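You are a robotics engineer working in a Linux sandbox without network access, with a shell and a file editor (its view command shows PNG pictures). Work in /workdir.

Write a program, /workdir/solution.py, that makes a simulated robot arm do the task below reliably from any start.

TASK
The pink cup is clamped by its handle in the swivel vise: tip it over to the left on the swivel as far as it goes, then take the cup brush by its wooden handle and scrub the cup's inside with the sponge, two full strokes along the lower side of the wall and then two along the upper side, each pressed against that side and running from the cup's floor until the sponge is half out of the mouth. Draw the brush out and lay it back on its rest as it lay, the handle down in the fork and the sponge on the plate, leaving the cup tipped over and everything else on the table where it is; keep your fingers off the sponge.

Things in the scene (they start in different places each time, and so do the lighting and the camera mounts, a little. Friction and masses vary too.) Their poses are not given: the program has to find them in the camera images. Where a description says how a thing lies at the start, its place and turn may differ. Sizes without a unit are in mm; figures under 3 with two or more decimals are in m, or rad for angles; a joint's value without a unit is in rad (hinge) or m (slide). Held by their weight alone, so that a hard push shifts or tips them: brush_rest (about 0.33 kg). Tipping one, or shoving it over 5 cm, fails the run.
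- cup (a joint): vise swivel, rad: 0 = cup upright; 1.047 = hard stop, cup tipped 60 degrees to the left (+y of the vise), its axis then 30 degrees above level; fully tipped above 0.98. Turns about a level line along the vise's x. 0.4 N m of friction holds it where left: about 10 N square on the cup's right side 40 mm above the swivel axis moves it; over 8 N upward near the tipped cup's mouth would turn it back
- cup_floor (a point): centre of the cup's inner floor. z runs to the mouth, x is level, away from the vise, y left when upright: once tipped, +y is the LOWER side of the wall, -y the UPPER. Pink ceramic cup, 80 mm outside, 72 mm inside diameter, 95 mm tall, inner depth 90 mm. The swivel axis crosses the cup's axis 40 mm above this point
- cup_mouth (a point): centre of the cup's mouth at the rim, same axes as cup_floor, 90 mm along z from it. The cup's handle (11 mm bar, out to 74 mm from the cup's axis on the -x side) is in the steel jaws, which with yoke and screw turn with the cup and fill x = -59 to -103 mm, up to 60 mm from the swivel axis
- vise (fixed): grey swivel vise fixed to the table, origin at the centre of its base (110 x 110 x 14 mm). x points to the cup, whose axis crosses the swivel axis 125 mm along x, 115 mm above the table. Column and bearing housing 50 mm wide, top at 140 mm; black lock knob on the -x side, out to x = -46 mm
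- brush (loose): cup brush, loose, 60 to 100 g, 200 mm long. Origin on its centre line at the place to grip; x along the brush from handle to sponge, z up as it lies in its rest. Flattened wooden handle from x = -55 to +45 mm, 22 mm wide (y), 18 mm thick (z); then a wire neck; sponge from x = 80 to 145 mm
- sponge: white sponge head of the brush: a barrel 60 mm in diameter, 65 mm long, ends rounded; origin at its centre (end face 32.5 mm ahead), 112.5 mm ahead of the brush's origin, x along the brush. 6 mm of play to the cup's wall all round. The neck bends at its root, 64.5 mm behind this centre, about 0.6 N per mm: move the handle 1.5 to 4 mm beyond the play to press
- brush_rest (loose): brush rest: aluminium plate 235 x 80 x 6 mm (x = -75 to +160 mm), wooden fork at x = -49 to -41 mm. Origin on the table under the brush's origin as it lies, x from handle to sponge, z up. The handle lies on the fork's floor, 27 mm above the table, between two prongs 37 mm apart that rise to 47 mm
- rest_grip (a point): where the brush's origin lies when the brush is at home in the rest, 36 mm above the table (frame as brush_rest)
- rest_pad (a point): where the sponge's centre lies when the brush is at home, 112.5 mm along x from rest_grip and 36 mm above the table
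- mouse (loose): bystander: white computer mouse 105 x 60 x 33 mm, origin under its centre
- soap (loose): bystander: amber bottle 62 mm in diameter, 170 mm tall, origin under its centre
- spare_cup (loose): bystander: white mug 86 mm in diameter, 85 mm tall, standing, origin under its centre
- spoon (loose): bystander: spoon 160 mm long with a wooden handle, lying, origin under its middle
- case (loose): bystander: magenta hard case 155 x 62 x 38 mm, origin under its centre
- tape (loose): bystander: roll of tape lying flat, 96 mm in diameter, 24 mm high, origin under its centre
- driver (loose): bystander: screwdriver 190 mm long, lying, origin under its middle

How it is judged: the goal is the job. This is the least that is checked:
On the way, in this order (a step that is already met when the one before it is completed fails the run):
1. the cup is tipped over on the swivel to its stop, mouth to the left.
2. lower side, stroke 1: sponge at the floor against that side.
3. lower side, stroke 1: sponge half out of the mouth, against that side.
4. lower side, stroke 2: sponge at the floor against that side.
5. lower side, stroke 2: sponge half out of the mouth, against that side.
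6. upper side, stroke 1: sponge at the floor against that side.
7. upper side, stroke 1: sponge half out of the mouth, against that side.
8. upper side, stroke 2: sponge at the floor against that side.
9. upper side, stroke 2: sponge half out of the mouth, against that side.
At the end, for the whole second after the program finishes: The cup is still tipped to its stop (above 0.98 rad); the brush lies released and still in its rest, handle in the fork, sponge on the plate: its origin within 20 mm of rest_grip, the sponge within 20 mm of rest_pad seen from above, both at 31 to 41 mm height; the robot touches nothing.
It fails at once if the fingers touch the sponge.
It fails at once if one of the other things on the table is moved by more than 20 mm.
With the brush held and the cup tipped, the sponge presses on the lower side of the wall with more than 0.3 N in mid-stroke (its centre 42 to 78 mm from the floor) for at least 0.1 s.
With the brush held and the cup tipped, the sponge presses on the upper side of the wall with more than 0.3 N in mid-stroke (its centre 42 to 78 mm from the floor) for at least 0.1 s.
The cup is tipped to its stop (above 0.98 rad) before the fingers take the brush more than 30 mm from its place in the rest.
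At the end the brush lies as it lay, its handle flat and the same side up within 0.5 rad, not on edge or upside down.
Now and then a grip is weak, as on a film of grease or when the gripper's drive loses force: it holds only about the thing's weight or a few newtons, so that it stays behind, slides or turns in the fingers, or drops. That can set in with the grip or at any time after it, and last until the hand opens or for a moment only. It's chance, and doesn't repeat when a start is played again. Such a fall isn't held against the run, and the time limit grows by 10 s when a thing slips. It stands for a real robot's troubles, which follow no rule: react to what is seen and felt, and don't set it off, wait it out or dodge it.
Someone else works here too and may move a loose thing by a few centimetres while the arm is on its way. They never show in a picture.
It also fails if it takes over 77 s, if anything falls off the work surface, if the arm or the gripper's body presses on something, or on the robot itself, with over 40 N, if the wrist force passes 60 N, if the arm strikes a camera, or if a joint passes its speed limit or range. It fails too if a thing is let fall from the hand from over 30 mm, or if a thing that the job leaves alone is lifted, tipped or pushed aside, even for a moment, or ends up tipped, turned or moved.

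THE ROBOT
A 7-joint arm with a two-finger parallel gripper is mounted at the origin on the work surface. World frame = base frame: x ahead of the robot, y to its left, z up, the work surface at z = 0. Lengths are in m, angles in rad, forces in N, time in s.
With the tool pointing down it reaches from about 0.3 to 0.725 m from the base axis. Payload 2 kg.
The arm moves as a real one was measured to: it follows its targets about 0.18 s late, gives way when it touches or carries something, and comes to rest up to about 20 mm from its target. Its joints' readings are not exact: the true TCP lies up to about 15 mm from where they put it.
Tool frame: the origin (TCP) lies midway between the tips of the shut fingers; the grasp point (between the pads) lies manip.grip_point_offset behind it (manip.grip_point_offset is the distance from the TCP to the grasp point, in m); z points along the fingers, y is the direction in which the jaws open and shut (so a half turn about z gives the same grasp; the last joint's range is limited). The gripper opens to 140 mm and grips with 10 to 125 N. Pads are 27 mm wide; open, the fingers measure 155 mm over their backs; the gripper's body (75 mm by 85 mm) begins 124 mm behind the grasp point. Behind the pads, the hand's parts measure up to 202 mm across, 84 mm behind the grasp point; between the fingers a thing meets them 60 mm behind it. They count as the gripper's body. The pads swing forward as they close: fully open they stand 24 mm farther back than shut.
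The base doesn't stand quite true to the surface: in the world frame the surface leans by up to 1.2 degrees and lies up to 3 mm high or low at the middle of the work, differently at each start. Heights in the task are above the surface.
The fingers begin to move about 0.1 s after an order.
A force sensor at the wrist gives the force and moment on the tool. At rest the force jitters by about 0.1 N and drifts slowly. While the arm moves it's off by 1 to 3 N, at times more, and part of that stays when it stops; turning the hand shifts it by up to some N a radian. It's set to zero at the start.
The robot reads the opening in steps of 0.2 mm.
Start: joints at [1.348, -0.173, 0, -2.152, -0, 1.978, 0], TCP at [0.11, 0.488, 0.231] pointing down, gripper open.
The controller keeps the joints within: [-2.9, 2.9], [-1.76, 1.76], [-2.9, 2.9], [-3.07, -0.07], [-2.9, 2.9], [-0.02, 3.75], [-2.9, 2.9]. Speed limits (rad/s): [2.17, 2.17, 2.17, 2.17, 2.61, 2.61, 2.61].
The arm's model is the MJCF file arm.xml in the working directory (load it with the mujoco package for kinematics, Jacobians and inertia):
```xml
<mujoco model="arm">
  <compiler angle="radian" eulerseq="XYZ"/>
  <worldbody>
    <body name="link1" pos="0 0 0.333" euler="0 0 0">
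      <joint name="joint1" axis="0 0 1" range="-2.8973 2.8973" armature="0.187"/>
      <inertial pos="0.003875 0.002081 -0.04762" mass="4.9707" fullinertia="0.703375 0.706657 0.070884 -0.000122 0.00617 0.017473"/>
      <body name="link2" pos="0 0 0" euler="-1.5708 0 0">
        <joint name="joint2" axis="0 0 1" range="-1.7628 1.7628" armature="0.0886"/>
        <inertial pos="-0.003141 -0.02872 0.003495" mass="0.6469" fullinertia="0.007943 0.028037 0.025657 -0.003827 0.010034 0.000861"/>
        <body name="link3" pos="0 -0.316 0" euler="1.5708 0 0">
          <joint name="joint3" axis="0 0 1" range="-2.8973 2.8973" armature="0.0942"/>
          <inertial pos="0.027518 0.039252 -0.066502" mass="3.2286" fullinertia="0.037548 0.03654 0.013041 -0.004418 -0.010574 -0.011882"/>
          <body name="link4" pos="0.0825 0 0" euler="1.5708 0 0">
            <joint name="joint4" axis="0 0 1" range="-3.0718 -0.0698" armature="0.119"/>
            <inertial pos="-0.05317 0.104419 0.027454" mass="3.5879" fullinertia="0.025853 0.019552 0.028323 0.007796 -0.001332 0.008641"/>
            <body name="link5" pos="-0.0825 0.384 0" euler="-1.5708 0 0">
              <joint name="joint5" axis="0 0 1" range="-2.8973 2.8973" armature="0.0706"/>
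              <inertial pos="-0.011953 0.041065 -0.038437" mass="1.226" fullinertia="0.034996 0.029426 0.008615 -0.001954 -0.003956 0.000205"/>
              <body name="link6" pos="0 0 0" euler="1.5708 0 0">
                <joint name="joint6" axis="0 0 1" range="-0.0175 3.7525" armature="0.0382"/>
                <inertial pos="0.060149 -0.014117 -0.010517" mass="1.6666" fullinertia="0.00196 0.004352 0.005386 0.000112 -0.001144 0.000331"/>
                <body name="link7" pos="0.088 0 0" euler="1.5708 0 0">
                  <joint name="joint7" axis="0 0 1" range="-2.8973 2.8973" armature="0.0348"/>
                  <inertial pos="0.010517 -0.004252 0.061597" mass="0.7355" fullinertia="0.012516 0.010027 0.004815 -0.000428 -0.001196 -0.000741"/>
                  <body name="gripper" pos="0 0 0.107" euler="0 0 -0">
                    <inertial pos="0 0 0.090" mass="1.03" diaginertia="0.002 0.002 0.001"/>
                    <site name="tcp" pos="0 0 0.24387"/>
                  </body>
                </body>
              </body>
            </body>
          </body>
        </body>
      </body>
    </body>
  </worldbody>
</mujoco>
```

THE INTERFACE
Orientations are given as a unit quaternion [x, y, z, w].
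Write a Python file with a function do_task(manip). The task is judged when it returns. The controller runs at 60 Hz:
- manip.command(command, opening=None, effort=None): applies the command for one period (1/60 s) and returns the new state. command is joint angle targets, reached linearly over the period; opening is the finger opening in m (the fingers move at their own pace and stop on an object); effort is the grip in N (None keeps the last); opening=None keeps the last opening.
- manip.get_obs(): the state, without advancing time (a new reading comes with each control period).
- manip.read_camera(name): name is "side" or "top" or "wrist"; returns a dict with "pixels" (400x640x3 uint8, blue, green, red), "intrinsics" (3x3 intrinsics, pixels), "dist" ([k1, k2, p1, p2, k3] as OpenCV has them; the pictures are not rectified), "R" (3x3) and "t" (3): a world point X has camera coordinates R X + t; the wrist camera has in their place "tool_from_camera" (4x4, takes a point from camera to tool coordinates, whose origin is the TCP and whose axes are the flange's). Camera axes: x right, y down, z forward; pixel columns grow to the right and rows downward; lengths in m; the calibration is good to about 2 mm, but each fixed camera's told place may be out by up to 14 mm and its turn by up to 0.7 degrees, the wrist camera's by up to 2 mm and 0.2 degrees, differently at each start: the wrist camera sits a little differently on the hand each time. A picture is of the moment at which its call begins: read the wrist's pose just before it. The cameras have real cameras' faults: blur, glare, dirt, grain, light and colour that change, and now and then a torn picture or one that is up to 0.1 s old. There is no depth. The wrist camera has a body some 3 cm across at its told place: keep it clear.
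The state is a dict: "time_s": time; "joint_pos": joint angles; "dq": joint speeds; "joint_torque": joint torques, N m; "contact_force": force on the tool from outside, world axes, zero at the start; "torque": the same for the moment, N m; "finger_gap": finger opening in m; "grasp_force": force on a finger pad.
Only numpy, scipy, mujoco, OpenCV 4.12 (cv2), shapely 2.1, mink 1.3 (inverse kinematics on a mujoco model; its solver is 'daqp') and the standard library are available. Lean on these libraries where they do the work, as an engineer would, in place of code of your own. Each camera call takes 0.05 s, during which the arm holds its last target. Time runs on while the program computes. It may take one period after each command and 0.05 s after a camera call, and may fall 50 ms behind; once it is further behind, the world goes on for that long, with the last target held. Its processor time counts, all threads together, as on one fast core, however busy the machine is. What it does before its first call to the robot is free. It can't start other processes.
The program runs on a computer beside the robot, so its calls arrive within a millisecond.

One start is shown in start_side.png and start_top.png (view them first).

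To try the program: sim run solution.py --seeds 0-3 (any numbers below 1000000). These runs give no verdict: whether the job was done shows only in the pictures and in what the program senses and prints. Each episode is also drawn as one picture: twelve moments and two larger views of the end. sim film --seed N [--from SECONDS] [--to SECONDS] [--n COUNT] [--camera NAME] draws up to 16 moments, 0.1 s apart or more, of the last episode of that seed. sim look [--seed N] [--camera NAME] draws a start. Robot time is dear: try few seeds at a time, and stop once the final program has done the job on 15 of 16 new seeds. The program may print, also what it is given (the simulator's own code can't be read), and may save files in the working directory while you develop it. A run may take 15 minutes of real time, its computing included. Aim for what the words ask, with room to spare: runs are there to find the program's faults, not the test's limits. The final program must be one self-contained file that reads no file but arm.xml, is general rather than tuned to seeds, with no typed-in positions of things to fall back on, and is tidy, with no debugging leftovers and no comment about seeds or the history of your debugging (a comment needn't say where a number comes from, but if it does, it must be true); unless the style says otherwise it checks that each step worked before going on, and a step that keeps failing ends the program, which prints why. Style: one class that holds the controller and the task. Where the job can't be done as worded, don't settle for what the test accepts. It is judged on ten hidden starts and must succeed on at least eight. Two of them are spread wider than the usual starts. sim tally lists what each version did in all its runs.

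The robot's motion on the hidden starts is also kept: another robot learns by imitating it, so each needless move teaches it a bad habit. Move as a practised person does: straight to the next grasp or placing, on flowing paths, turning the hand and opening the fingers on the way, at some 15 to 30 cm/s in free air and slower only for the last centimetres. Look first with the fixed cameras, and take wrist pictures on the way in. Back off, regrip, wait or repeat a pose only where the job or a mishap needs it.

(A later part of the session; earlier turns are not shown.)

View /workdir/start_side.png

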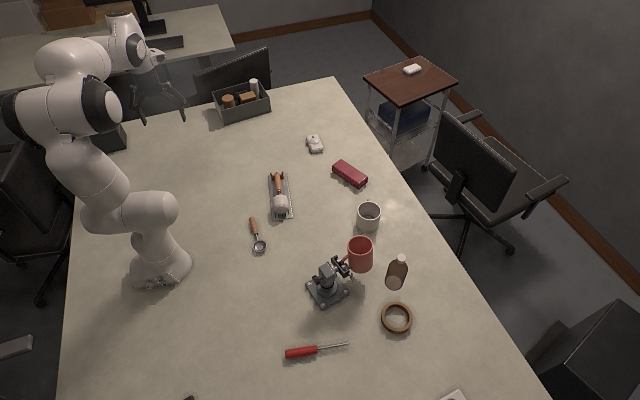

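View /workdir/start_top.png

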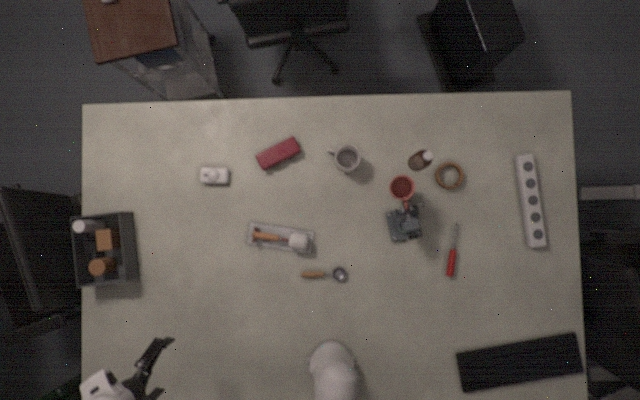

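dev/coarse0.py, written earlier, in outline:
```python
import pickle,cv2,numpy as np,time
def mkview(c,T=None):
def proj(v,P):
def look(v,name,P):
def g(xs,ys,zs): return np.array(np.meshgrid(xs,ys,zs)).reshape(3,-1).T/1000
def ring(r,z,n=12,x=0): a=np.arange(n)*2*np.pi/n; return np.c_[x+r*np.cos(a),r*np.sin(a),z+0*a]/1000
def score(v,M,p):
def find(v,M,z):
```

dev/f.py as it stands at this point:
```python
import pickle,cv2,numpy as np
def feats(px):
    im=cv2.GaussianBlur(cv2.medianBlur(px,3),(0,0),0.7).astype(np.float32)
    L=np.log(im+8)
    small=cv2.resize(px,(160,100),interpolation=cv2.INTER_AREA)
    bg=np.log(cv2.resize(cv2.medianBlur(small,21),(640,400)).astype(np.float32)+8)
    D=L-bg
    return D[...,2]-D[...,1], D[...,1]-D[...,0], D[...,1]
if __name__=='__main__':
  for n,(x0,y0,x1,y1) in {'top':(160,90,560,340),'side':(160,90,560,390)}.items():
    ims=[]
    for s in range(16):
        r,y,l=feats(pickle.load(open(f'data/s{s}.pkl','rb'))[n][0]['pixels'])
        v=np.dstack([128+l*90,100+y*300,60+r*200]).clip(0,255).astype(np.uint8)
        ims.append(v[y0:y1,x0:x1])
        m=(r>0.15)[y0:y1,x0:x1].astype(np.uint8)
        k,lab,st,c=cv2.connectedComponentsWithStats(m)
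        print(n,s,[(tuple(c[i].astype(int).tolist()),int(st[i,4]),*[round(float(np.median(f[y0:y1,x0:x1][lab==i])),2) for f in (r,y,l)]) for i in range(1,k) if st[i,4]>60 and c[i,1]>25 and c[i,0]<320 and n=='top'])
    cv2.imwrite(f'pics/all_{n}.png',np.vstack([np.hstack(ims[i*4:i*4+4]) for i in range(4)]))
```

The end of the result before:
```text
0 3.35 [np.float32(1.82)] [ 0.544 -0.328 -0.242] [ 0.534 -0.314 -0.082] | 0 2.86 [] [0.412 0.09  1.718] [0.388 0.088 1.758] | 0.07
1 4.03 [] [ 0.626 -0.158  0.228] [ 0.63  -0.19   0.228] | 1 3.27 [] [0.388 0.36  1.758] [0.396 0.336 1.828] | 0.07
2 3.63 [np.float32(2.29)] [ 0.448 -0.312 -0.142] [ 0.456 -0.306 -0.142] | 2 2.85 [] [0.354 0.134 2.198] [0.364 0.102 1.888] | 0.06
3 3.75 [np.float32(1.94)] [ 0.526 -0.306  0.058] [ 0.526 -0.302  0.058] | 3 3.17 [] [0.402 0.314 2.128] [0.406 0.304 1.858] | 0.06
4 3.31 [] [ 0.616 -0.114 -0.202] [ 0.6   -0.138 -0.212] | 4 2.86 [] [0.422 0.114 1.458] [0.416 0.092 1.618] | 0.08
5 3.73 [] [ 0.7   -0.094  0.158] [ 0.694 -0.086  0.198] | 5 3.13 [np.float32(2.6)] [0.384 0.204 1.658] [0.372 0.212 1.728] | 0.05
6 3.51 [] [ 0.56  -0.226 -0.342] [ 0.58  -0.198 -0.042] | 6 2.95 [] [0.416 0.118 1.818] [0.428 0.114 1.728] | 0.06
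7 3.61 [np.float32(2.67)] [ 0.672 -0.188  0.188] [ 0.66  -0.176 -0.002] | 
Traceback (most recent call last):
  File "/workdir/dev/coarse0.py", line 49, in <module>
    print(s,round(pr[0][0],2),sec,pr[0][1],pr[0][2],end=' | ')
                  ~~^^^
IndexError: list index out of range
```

```bash
cd /workdir; (sed '/^if __name__/,$d' dev/coarse0.py; cat <<'E'
import mujoco,mink
from scipy.spatial.transform import Rotation as Rot
def ori(yaw,pitch):
    # tool -x points along heading yaw ; pitch>0 leans the fingers toward heading
    return (Rot.from_euler('z',yaw)*Rot.from_euler('y',np.pi-pitch)).as_matrix()
def do_task(manip):
    m=mujoco.MjModel.from_xml_path('arm.xml');cfg=mink.Configuration(m)
    o=manip.get_obs();q0=o['joint_pos'].copy();cfg.update(q0)
    ft=mink.FrameTask('tcp','site',1,.5,lm_damping=1e-3);pt=mink.PostureTask(m,[.002,.002,.02,.002,.002,.002,.002]);pt.set_target(q0)
    cams={n:manip.read_camera(n) for n in('top','side')}
    vs=[mkview(cams[n]) for n in('top','side')]
    pr=both(vs,CUP,.12)[0];cup=(pr[1]+pr[2])/2
    b=max([a for a in find(vs[0],BR,.036) if a[0]>2 and a[1][0]>.3],key=lambda a:a[1][1])[1]
    if np.sin(b[2])>0:b[2]-=np.pi
    print(cup,b)
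    log=[];pics=[]
    T=cfg.get_transform_frame_to_world('tcp','site').as_matrix()
    cur=np.r_[T[:3,3],np.arctan2(-T[1,0],-T[0,0]),0]
    st={'cur':cur}
    def tick(x,op=None):
        ft.set_target(mink.SE3.from_rotation_and_translation(mink.SO3.from_matrix(ori(x[3],x[4])),x[:3]))
        for _ in range(2): cfg.integrate_inplace(mink.solve_ik(cfg,[ft,pt],1,'daqp',damping=1e-6),1)
        o=manip.command(cfg.q.copy(),opening=op);log.append((cfg.q.copy(),o))
    def snap(tag):
        o=manip.get_obs();pics.append((tag,o,manip.read_camera('wrist')))
    def go(x,D,op=None,every=0,hold=.5):
        x=np.array(x);a=st['cur'];n=int(D*60)
        for i in range(1,n+1):
            u=i/n;tick(a+(x-a)*u**3*(10-15*u+6*u*u),op)
            if every and i%every==0 and u>.5:snap('mv')
        for i in range(int(hold*60)):tick(x)
        st['cur']=x;snap('st')
    y=cup[2]-np.pi/2;h=np.array([np.cos(y),np.sin(y)])
    go([*(cup[:2]-.03*h),.29,y,0],3,0,20)
    go([*(cup[:2]+.06*h),.23,y,0],1.2)
    go([*(cup[:2]-.09*h),.22,y,0],1.2)
    hb=np.array([np.cos(b[2]),np.sin(b[2])])
    go([*(b[:2]-.05*hb),.16,b[2],.45],2.2,.06,20)
    go([*(b[:2]-.01*hb),.085,b[2],.45],1.)
    go([*(b[:2]-.01*hb),.1,b[2],.45],2.)
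    pickle.dump(dict(log=log,pics=pics,cams=cams,cup=cup,b=b),open('data/e1_%d.pkl'%(time.time()*1000),'wb'))
E
) > dev/e1.py; sim run dev/e1.py --seeds 0-1; ls data pics
python3 - <<'E'
import pickle,glob,cv2,numpy as np
for k,f in enumerate(sorted(glob.glob('data/e1_*'))):
    d=pickle.load(open(f,'rb'));ims=[p[2]['pixels'] for p in d['pics']];print([p[0] for p in d['pics']])
    ims=[ims[i] for i in (1,3,5,6,7,9,10,11,12)]
    cv2.imwrite(f'pics/w{k}.png',np.vstack([np.hstack(ims[i*3:i*3+3]) for i in range(3)]))
E
```

View /workdir/pics/w0.png

View /workdir/pics/w1.png

```text
seed 0: stopped at 0.10 s: the program stopped with an error, or used up its computing time (0.1 s)
  peaks (forces smoothed over 0.04 s; joint_speed as a share of its limit): {'wrist_N': 0.04, 'joint_speed': 0.0}
  printed:
    Traceback (most recent call last):
      File "/workdir/dev/e1.py", line 54, in do_task
        b=max([a for a in find(vs[0],BR,.036) if a[0]>2 and a[1][0]>.3],key=lambda a:a[1][1])[1]
          ~~~^^^^^^^^^^^^^^^^^^^^^^^^^^^^^^^^^^^^^^^^^^^^^^^^^^^^^^^^^^^^^^^^^^^^^^^^^^^^^^^^
    ValueError: max() iterable argument is empty
seed 1: stopped at 0.10 s: the program stopped with an error, or used up its computing time (0.1 s)
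  peaks (forces smoothed over 0.04 s; joint_speed as a share of its limit): {'wrist_N': 0.09, 'joint_speed': 0.0}
  printed:
    Traceback (most recent call last):
      File "/workdir/dev/e1.py", line 54, in do_task
        b=max([a for a in find(vs[0],BR,.036) if a[0]>2 and a[1][0]>.3],key=lambda a:a[1][1])[1]
          ~~~^^^^^^^^^^^^^^^^^^^^^^^^^^^^^^^^^^^^^^^^^^^^^^^^^^^^^^^^^^^^^^^^^^^^^^^^^^^^^^^^
    ValueError: max() iterable argument is empty
2 run
data:
s0.pkl
s1.pkl
s10.pkl
s11.pkl
s12.pkl
s13.pkl
s14.pkl
s15.pkl
s2.pkl
s3.pkl
s4.pkl
s5.pkl
s6.pkl
s7.pkl
s8.pkl
s9.pkl

pics:
all_side.png
all_top.png
look_1.png
w.png
z.png
```

```text
The path /workdir/pics/w0.png does not exist. Please provide a valid path.
```

```text
The path /workdir/pics/w1.png does not exist. Please provide a valid path.
```

```bash
cd /workdir; sed -i 's/if a\[0\]>2 and/if a[0]>1.1 and/' dev/e1.py; python3 - <<'E'
import sys;sys.path.insert(0,'dev')
from coarse0 import *
np.set_printoptions(precision=3,suppress=True)
for s in range(4):
    d=pickle.load(open(f'data/s{s}.pkl','rb'));v=mkview(d['top'][0]);print(s,find(v,BR,.036)[:4])
E
```

```text
0 [(np.float32(1.4516225), array([ 0.644, -0.428,  0.218])), (np.float32(1.3712058), array([ 0.602, -0.38 ,  1.018])), (np.float32(1.364085), array([0.412, 0.09 , 1.718])), (np.float32(1.088826), array([ 0.78 , -0.326,  0.468]))]
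1 [(np.float32(1.56948), array([0.388, 0.36 , 1.758])), (np.float32(1.4158545), array([ 0.636, -0.376, -2.442])), (np.float32(1.3884802), array([0.346, 0.144, 2.028])), (np.float32(1.3779666), array([ 0.602, -0.302, -2.912]))]
2 [(np.float32(1.6071646), array([0.592, 0.204, 1.528])), (np.float32(1.5346518), array([ 0.632, -0.366, -0.042])), (np.float32(1.509057), array([ 0.608, -0.442, -3.142])), (np.float32(1.4633145), array([0.354, 0.134, 2.198]))]
3 [(np.float32(1.6406422), array([0.402, 0.314, 2.128])), (np.float32(1.4073153), array([ 0.65 , -0.414, -2.902])), (np.float32(1.3988981), array([ 0.626, -0.364,  0.758])), (np.float32(1.398181), array([ 0.394,  0.036, -2.042]))]
```

```bash
cd /workdir; python3 - <<'E'
s=open('dev/e1.py').read()
i=s.index("    b=max(");j=s.index("    print(cup,b)")
s=s[:i]+'''    v=vs[0];uv=[(234,244),(262,226)] if cup[1]<-.25 else [(230,254),(257,243)]
    O=-v['R'].T@v['t'];W=[]
    for u in uv:
        dd=v['R'].T@np.linalg.solve(v['K'],[*u,1]);W.append(O+dd*(.04-O[2])/dd[2])
    b=np.r_[W[0][:2],np.arctan2(*(W[1]-W[0])[1::-1])]
'''+s[j:]
open('dev/e1.py','w').write(s)
E
sim run dev/e1.py --seeds 0-1; ls data pics
python3 - <<'E'
import pickle,glob,cv2,numpy as np
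for k,f in enumerate(sorted(glob.glob('data/e1_*'))):
    d=pickle.load(open(f,'rb'));ims=[p[2]['pixels'] for p in d['pics']];print([p[0] for p in d['pics']])
    ims=[ims[i] for i in (1,3,5,6,7,9,10,11,12)]
    cv2.imwrite(f'pics/w{k}.png',np.vstack([np.hstack(ims[i*3:i*3+3]) for i in range(3)]))
E
```

View /workdir/pics/w0.png

View /workdir/pics/w1.png

```text
seed 0: ran (15.7 s)
  peaks (forces smoothed over 0.04 s; joint_speed as a share of its limit): {'wrist_N': 3.06, 'joint_speed': 0.75}
  printed:
    [ 0.538      -0.323      -0.21159265] [ 0.44716204  0.31006473 -1.01039073]
seed 1: ran (15.7 s)
  peaks (forces smoothed over 0.04 s; joint_speed as a share of its limit): {'wrist_N': 2.77, 'joint_speed': 0.59}
  printed:
    [ 0.628      -0.174       0.24340735] [ 0.39933442  0.35100704 -1.2041333 ]
seed 0 drawn, picture: /workdir/pics/film_22_0.png
seed 1 drawn, picture: /workdir/pics/film_22_1.png
2 run
data:
e1_1799220052360.pkl
e1_1799220052935.pkl
s0.pkl
s1.pkl
s10.pkl
s11.pkl
s12.pkl
s13.pkl
s14.pkl
s15.pkl
s2.pkl
s3.pkl
s4.pkl
s5.pkl
s6.pkl
s7.pkl
s8.pkl
s9.pkl

pics:
all_side.png
all_top.png
film_22_0.png
film_22_1.png
look_1.png
w.png
z.png
['mv', 'mv', 'mv', 'mv', 'mv', 'st', 'st', 'st', 'mv', 'mv', 'mv', 'st', 'st', 'st']
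['mv', 'mv', 'mv', 'mv', 'mv', 'st', 'st', 'st', 'mv', 'mv', 'mv', 'st', 'st', 'st']
```

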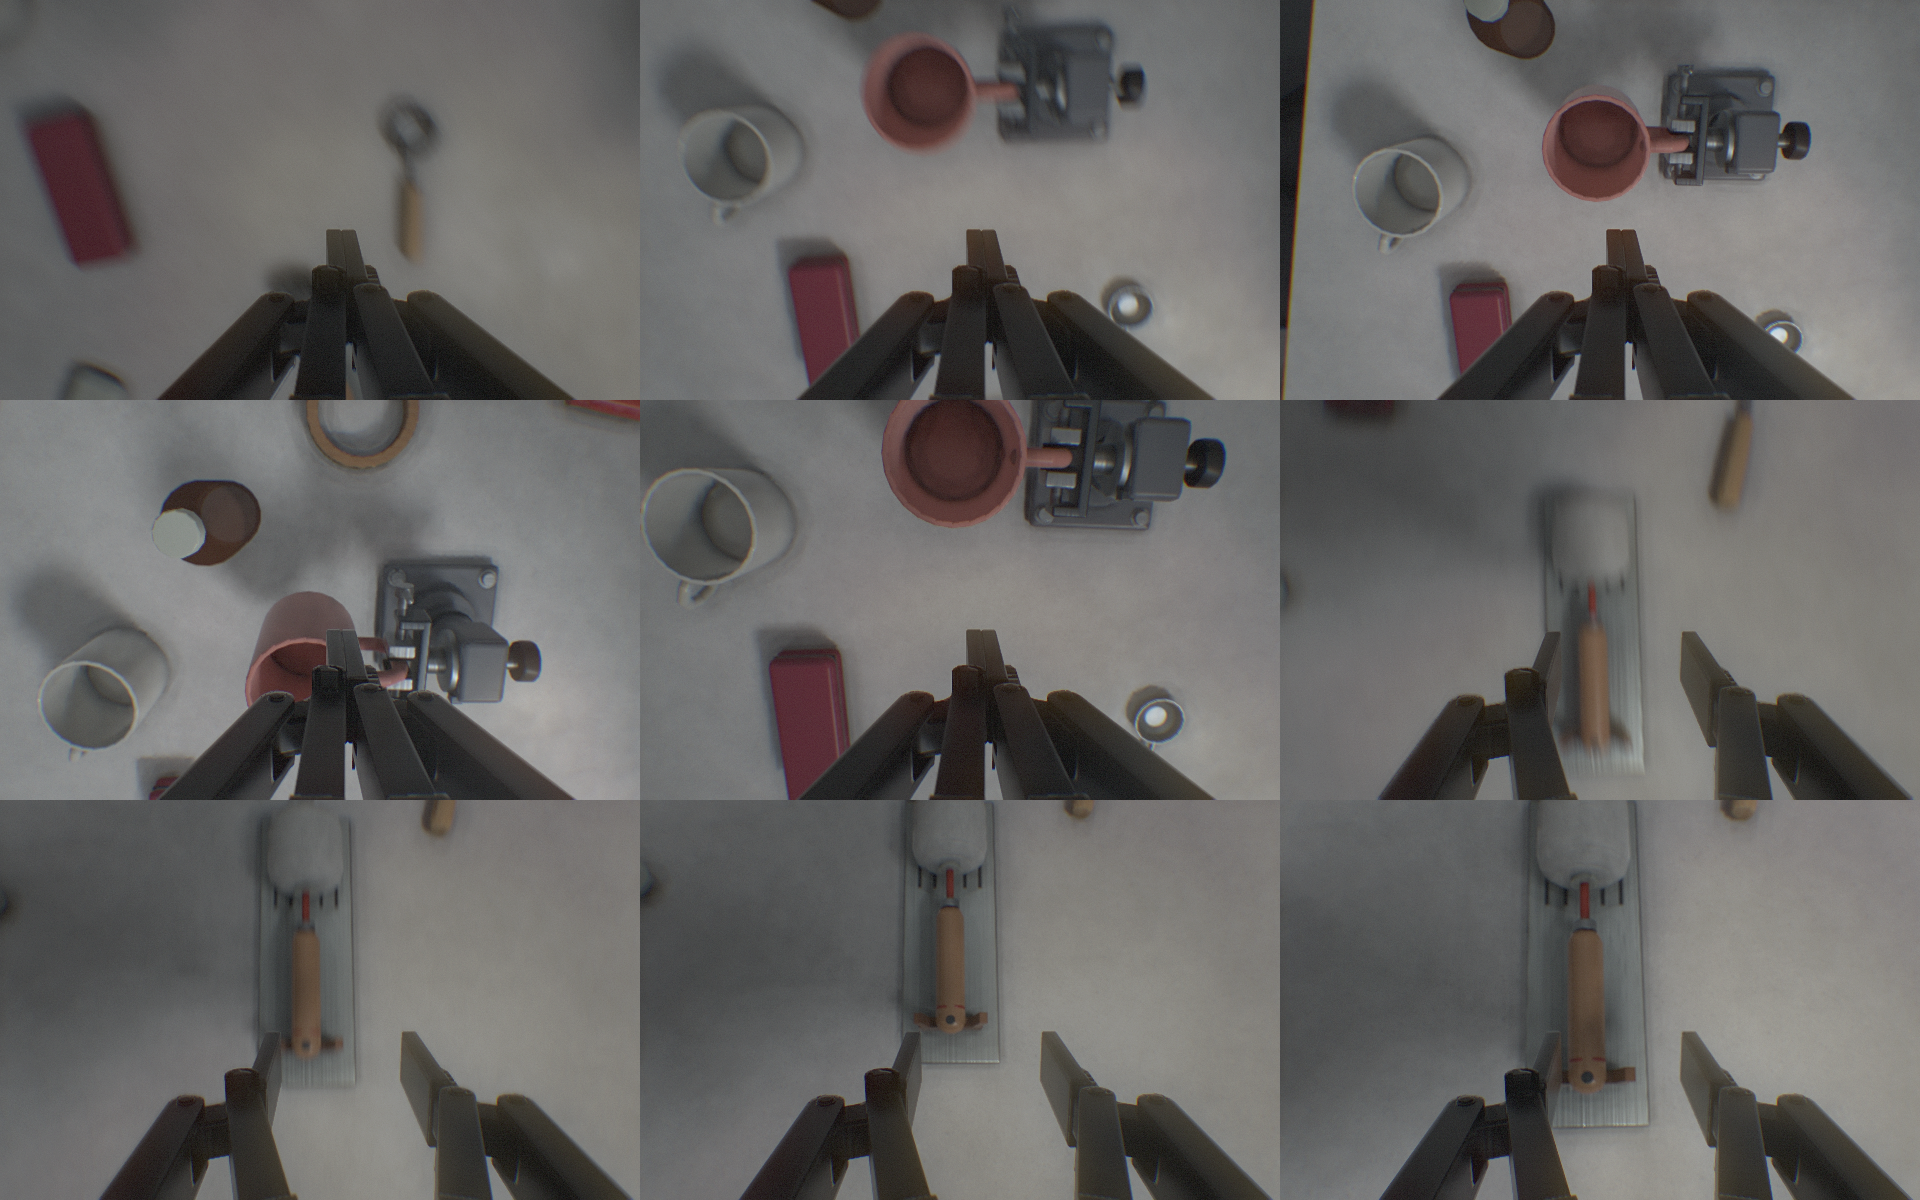

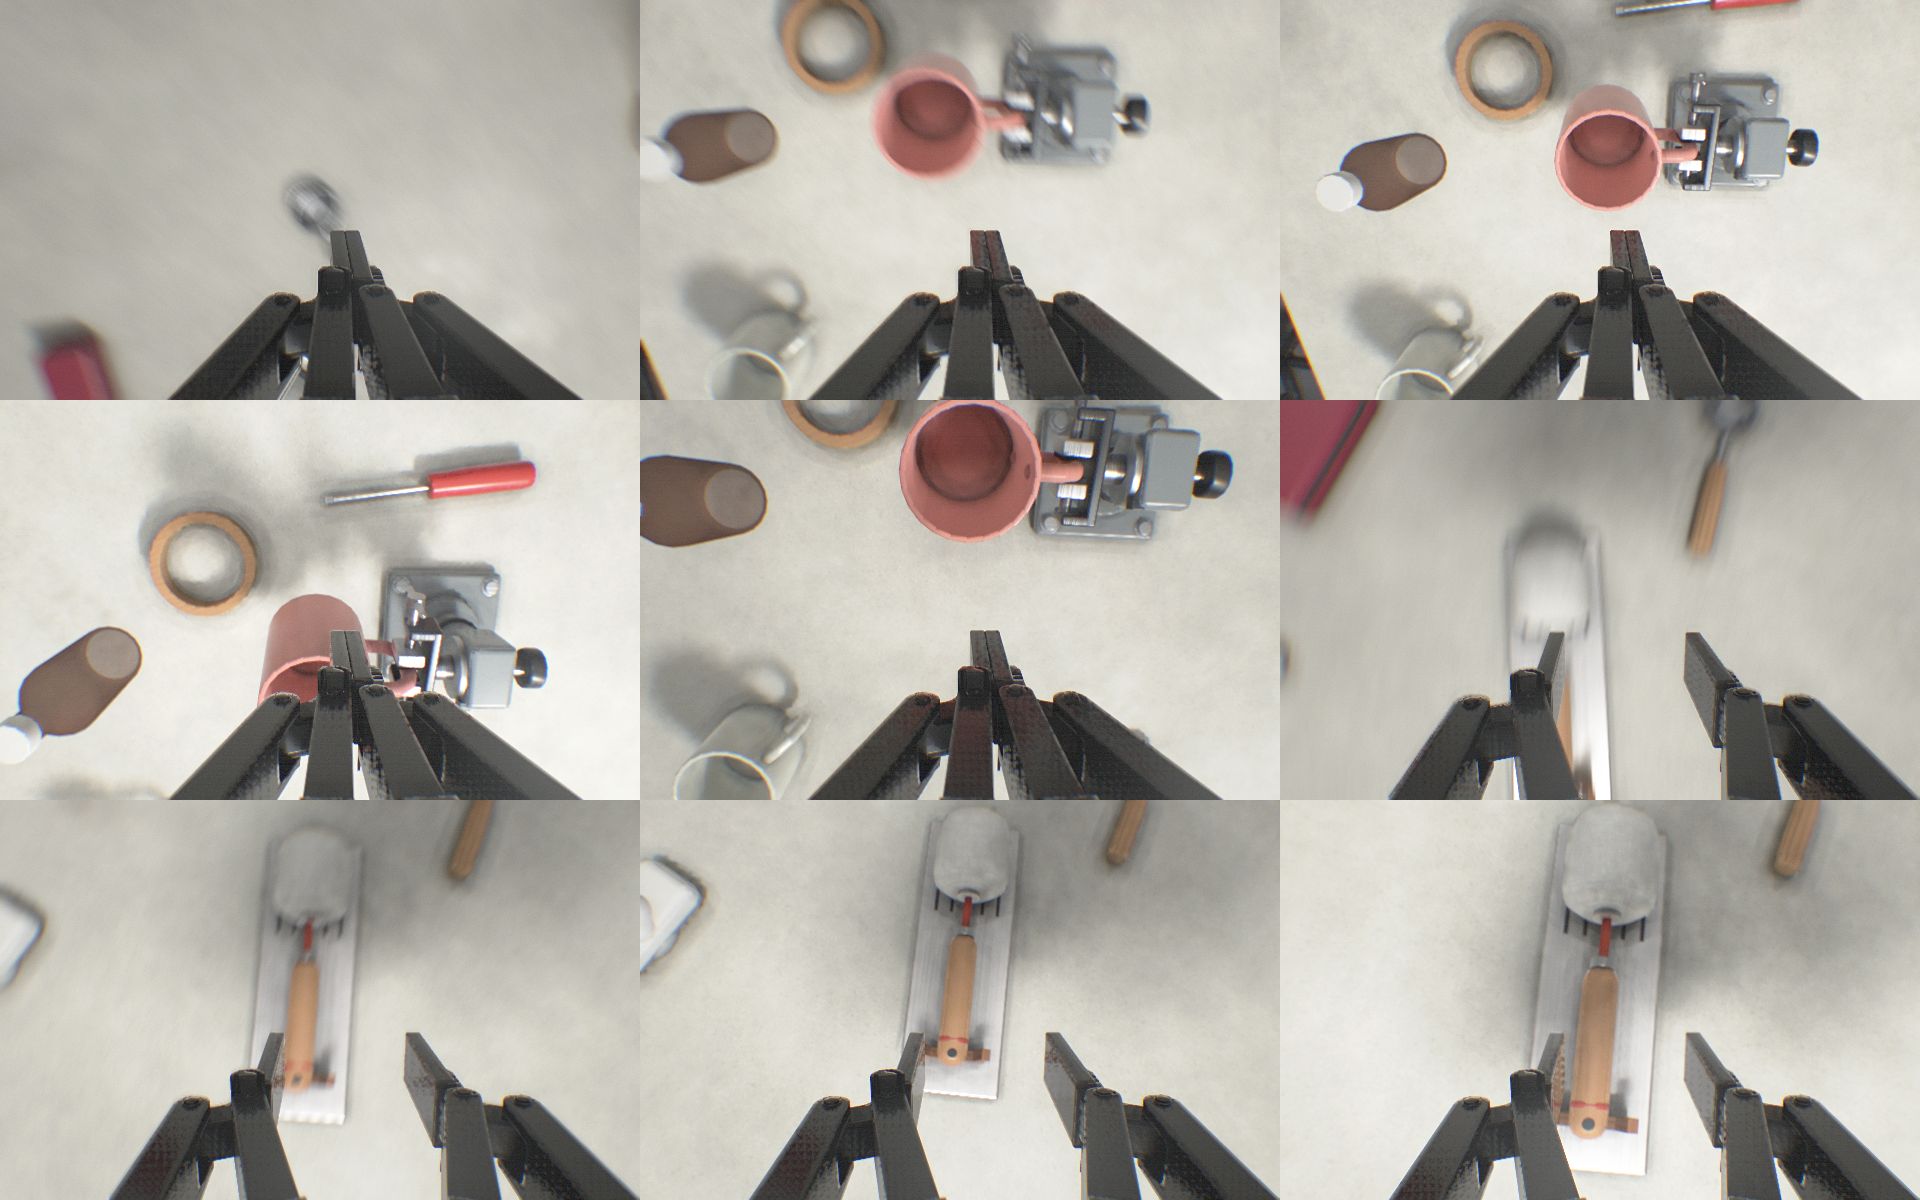

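```bash
cd /workdir; cat > dev/plot.py <<'E'
import cv2,numpy as np
COL=[(0,0,220),(0,160,0),(220,0,0),(0,160,220),(200,0,200),(180,180,0),(60,60,60)]
def plot(fn,t,rows,W=1700,H=230,marks=()):
    out=[]
    for name,Y in rows:
        Y=np.array(Y,float).reshape(len(t),-1);im=np.full((H,W,3),255,np.uint8)
        lo,hi=np.nanmin(Y),np.nanmax(Y);hi+=1e-9
        X=lambda v:(60+(v-t[0])/(t[-1]-t[0])*(W-70));V=lambda v:H-15-(v-lo)/(hi-lo)*(H-25)
        st=10**np.floor(np.log10((hi-lo)/3));st*=1 if (hi-lo)/st<9 else 2 if (hi-lo)/st<16 else 5
        for v in np.arange(np.ceil(lo/st)*st,hi,st):
            cv2.line(im,(60,int(V(v))),(W,int(V(v))),(225,)*3);cv2.putText(im,'%.3g'%round(v,6),(2,int(V(v))+4),0,.4,0)
        for s in range(int(np.ceil(t[0])),int(t[-1])+1):
            cv2.line(im,(int(X(s)),0),(int(X(s)),H),(225,)*3);cv2.putText(im,str(s),(int(X(s)),H-2),0,.4,0)
        for k in range(Y.shape[1]):
            cv2.polylines(im,[np.c_[X(t),V(np.nan_to_num(Y[:,k]))].astype(np.int32)],False,COL[k%7],1,cv2.LINE_AA)
        cv2.putText(im,name,(70,14),0,.5,0);out.append(im)
    cv2.imwrite(fn,np.vstack(out))
E
cat > dev/a1.py <<'E'
import pickle,glob,numpy as np,mujoco,sys
from plot import plot
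np.set_printoptions(precision=3,suppress=True,linewidth=150)
m=mujoco.MjModel.from_xml_path('arm.xml');D=mujoco.MjData(m)
def fk(q): D.qpos[:]=q;mujoco.mj_kinematics(m,D);return D.site_xpos[0].copy()
for k,f in enumerate(sorted(glob.glob('data/e1_*'))):
    L=pickle.load(open(f,'rb'))['log'];t=np.array([o['time_s'] for _,o in L]);c=np.array([q for q,_ in L])
    G=lambda n:np.array([o[n] for _,o in L]);q=G('joint_pos');dq=G('dq');tau=G('joint_torque')
    g=[]
    for a in q: D.qpos[:]=a;D.qvel[:]=0;mujoco.mj_forward(m,D);g.append(D.qfrc_bias.copy())
    e=c-q
    plot(f'pics/p{k}.png',t,[('q err',e),('dq',dq),('tcp err mm',[1000*(fk(a)-fk(b)) for a,b in zip(c,q)]),('tau-g',tau-g),('F',G('contact_force')),('M',G('torque'))])
    ddq=np.gradient(dq,t,axis=0)
    for j in range(7):
        s=(np.abs(dq[:,j])>.02)&(np.gradient(t)<.018)
        A=np.c_[dq[s,j],np.sign(dq[s,j]),ddq[s,j],np.ones(s.sum())];x=np.linalg.lstsq(A,e[s,j],rcond=None)[0]
        print(j,s.sum(),np.round(x,4),round(np.std(A@x-e[s,j]),4), np.linalg.lstsq(np.c_[e[:,j],dq[:,j],np.sign(dq[:,j])*(abs(dq[:,j])>.005)],(tau-g)[:,j],rcond=None)[0])
E
python3 dev/a1.py
```

View /workdir/pics/p0.png

```text
0 406 [ 0.179  0.009  0.013 -0.003] 0.0081 [ 66.974 -12.252   0.102]
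1 443 [ 0.244  0.015  0.026 -0.013] 0.0093 [ 63.002 -15.511   0.121]
2 71 [ 0.26  -0.01   0.015  0.003] 0.0044 [54.576 18.236  0.721]
3 446 [0.24  0.023 0.022 0.002] 0.0113 [10.242 -2.373  0.506]
4 123 [ 0.191  0.01   0.012 -0.01 ] 0.0017 [43.788 -8.538  0.097]
5 337 [ 0.201  0.024  0.012 -0.004] 0.0121 [13.489 -2.944  0.469]
6 394 [ 0.183  0.016  0.013 -0.003] 0.0068 [ 7.103 -1.305  0.217]
0 406 [ 0.182  0.01   0.013 -0.005] 0.0094 [ 64.011 -12.038   0.129]
1 445 [ 0.237  0.015  0.027 -0.013] 0.0101 [ 63.293 -15.13    0.109]
2 87 [-0.066 -0.001  0.015  0.001] 0.006 [30.499 13.739  0.392]
3 392 [0.237 0.022 0.022 0.001] 0.0114 [11.198 -2.356  0.377]
4 148 [ 0.202  0.009  0.011 -0.009] 0.0049 [41.063 -8.392  0.248]
5 324 [ 0.137  0.028  0.011 -0.003] 0.0132 [13.324 -1.905  0.411]
6 382 [ 0.179  0.016  0.013 -0.005] 0.0067 [ 7.086 -1.284  0.226]
```

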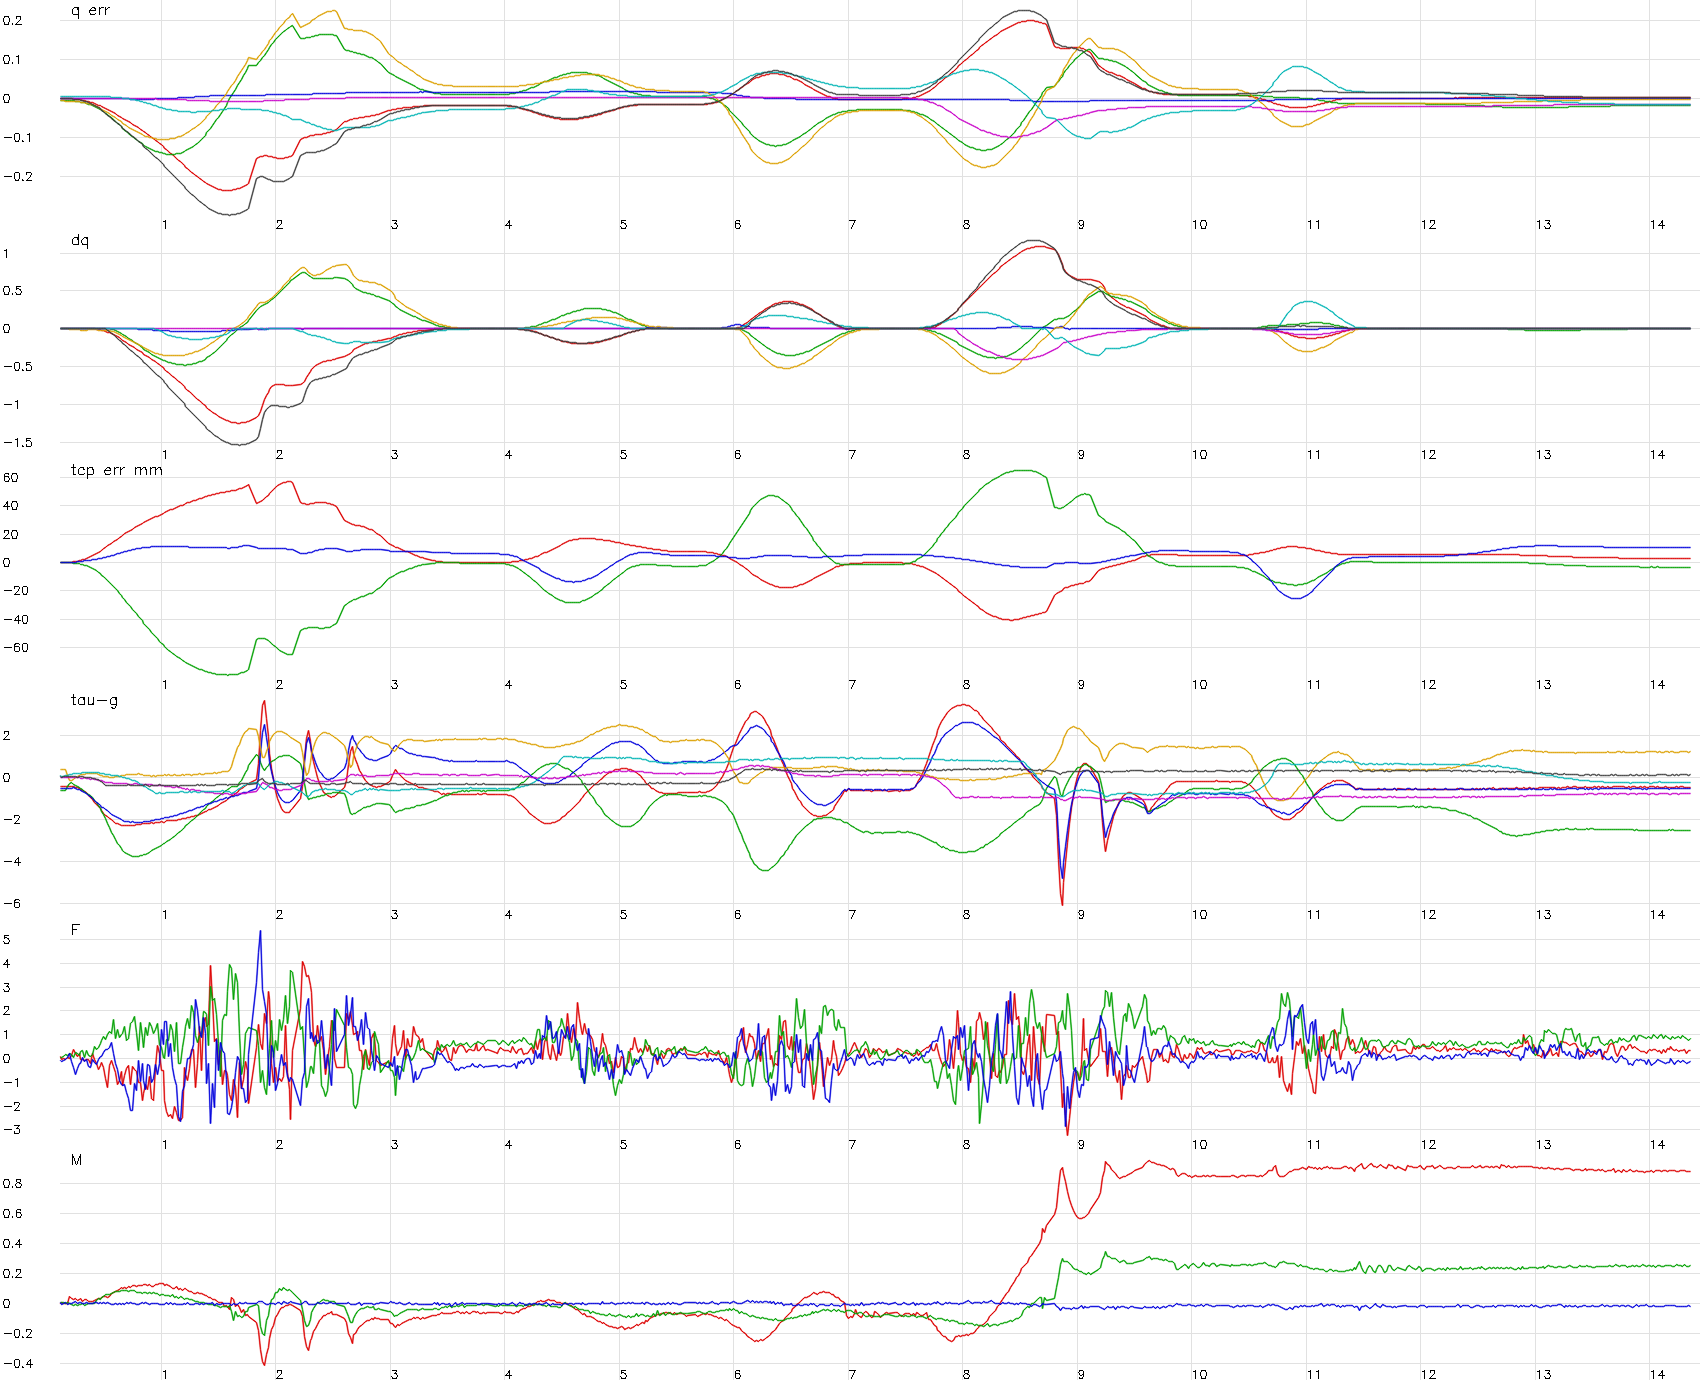

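```bash
cd /workdir; cat > dev/a2.py <<'E'
import pickle,glob,numpy as np,mujoco,sys
from plot import plot
np.set_printoptions(precision=3,suppress=True,linewidth=150)
m=mujoco.MjModel.from_xml_path('arm.xml');D=mujoco.MjData(m)
for k,f in enumerate(sorted(glob.glob('data/e1_*'))):
  L=pickle.load(open(f,'rb'))['log'];t=np.array([o['time_s'] for _,o in L]);c=np.array([q for q,_ in L])
  G=lambda n:np.array([o[n] for _,o in L]);q=G('joint_pos');dq=G('dq');tau=G('joint_torque');ddq=np.gradient(dq,t,axis=0)
  ok=np.convolve(np.gradient(t)>.018,np.ones(13),'same')==0
  for dl in (0,1,2,3):
    A=[];b=[];inv=[];Ms=[]
    for i in range(len(t)):
        D.qpos[:]=q[i];D.qvel[:]=dq[i];mujoco.mj_forward(m,D);Jp=np.zeros((3,7));Jr=Jp.copy();mujoco.mj_jacBody(m,D,Jp,Jr,8)
        e=c[max(i-dl,0)]-q[i];v=dq[i]
        A.append(np.c_[np.diag(e),-np.diag(v),Jp.T@Jp@e,Jr.T@Jr@e,-Jp.T@Jp@v,-Jr.T@Jr@v,np.eye(7)]);b.append(tau[i]-D.qfrc_bias)
        r=np.zeros(7);mujoco.mj_mulM(m,D,r,ddq[i]);inv.append(r)
    A=np.array(A);b=np.array(b);inv=np.array(inv)
    x=np.linalg.lstsq(A[ok].reshape(-1,25),b[ok].ravel(),rcond=None)[0];print(dl,x,np.std(A[ok]@x-b[ok],axis=0))
  fr=b-inv
  for j in range(7):
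    s=ok&(abs(dq[:,j])>.015);print(j,np.linalg.lstsq(np.c_[np.sign(dq[s,j]),dq[s,j],np.ones(s.sum())],fr[s,j],rcond=None)[0])
  plot(f'pics/p{k}.png',t,[(f'fr{j}',np.c_[fr[:,j].clip(-3,3),np.tanh(dq[:,j]*30)]) for j in range(7)],H=190)
E
python3 dev/a2.py
```

View /workdir/pics/p0.png

```text
0 [ 12.484  21.465  85.2    15.638  35.71   22.094   8.23    3.152   5.25    5.82    3.864   6.554   2.872   1.565 244.578  10.209  35.422   1.413
  -0.372  -0.418  -0.327   0.414   0.033   0.068   0.09 ] [0.362 0.259 0.313 0.309 0.099 0.148 0.089]
1 [ 12.987  23.203  85.046  18.341  36.476  23.54    9.257   2.983   5.691   4.821   4.563   6.009   2.935   1.605 283.041  10.711  37.677   1.453
  -0.346  -0.26   -0.305   0.326   0.041   0.061   0.084] [0.341 0.21  0.295 0.255 0.073 0.115 0.074]
2 [ 13.341  24.885  84.667  21.222  36.756  24.795  10.179   2.754   6.097   3.383   5.238   5.326   2.881   1.589 327.476  11.322  39.521   1.505
  -0.317  -0.081  -0.278   0.226   0.046   0.053   0.078] [0.32  0.168 0.273 0.194 0.049 0.084 0.058]
3 [ 13.595  26.455  83.989  23.951  36.539  25.797  10.888   2.478   6.451   1.383   5.784   4.531   2.706   1.507 376.683  12.066  40.489   1.568
  -0.284   0.111  -0.247   0.116   0.048   0.043   0.072] [0.301 0.154 0.248 0.136 0.03  0.059 0.041]
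0 [ 0.759 -0.397 -0.254]
1 [ 1.04  -0.226 -1.555]
2 [ 0.647  1.938 -0.221]
3 [ 0.835 -0.281  1.003]
4 [ 0.479  0.001 -0.479]
5 [ 0.807 -0.46   0.115]
6 [0.326 0.003 0.007]
0 [ 26.883  24.279  56.424  17.55   34.564  20.606   9.044   5.966   5.89    2.015   4.485   5.025   2.328   1.734 202.796  10.348  28.495   2.653
  -0.419  -0.819  -0.335   0.377   0.025   0.033   0.049] [0.376 0.301 0.299 0.316 0.114 0.156 0.092]
1 [ 31.069  26.211  55.16   20.27   34.828  21.867   9.778   6.184   6.242   0.628   5.099   4.621   2.434   1.712 236.964  11.252  30.859   2.568
  -0.387  -0.673  -0.315   0.296   0.028   0.022   0.05 ] [0.333 0.248 0.279 0.266 0.085 0.124 0.074]
2 [ 35.236  27.914  53.478  23.017  34.73   23.007  10.325   6.219   6.503  -1.179   5.647   4.18    2.466   1.627 277.819  12.287  33.118   2.442
  -0.352  -0.509  -0.292   0.199   0.029   0.009   0.051] [0.285 0.199 0.255 0.211 0.057 0.091 0.054]
3 [ 39.123  29.256  51.342  25.439  34.324  24.     10.627   6.028   6.649  -3.54    6.032   3.752   2.421   1.478 324.689  13.415  34.857   2.254
  -0.315  -0.33   -0.264   0.09    0.03   -0.004   0.055] [0.235 0.173 0.23  0.17  0.035 0.061 0.033]
0 [ 0.626 -0.463 -0.554]
1 [ 1.082 -0.348 -1.852]
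2 [ 0.375  0.167 -0.366]
3 [ 0.783 -0.162  0.884]
4 [ 0.47   0.088 -0.47 ]
5 [ 0.787 -0.333  0.072]
6 [0.334 0.005 0.006]
```

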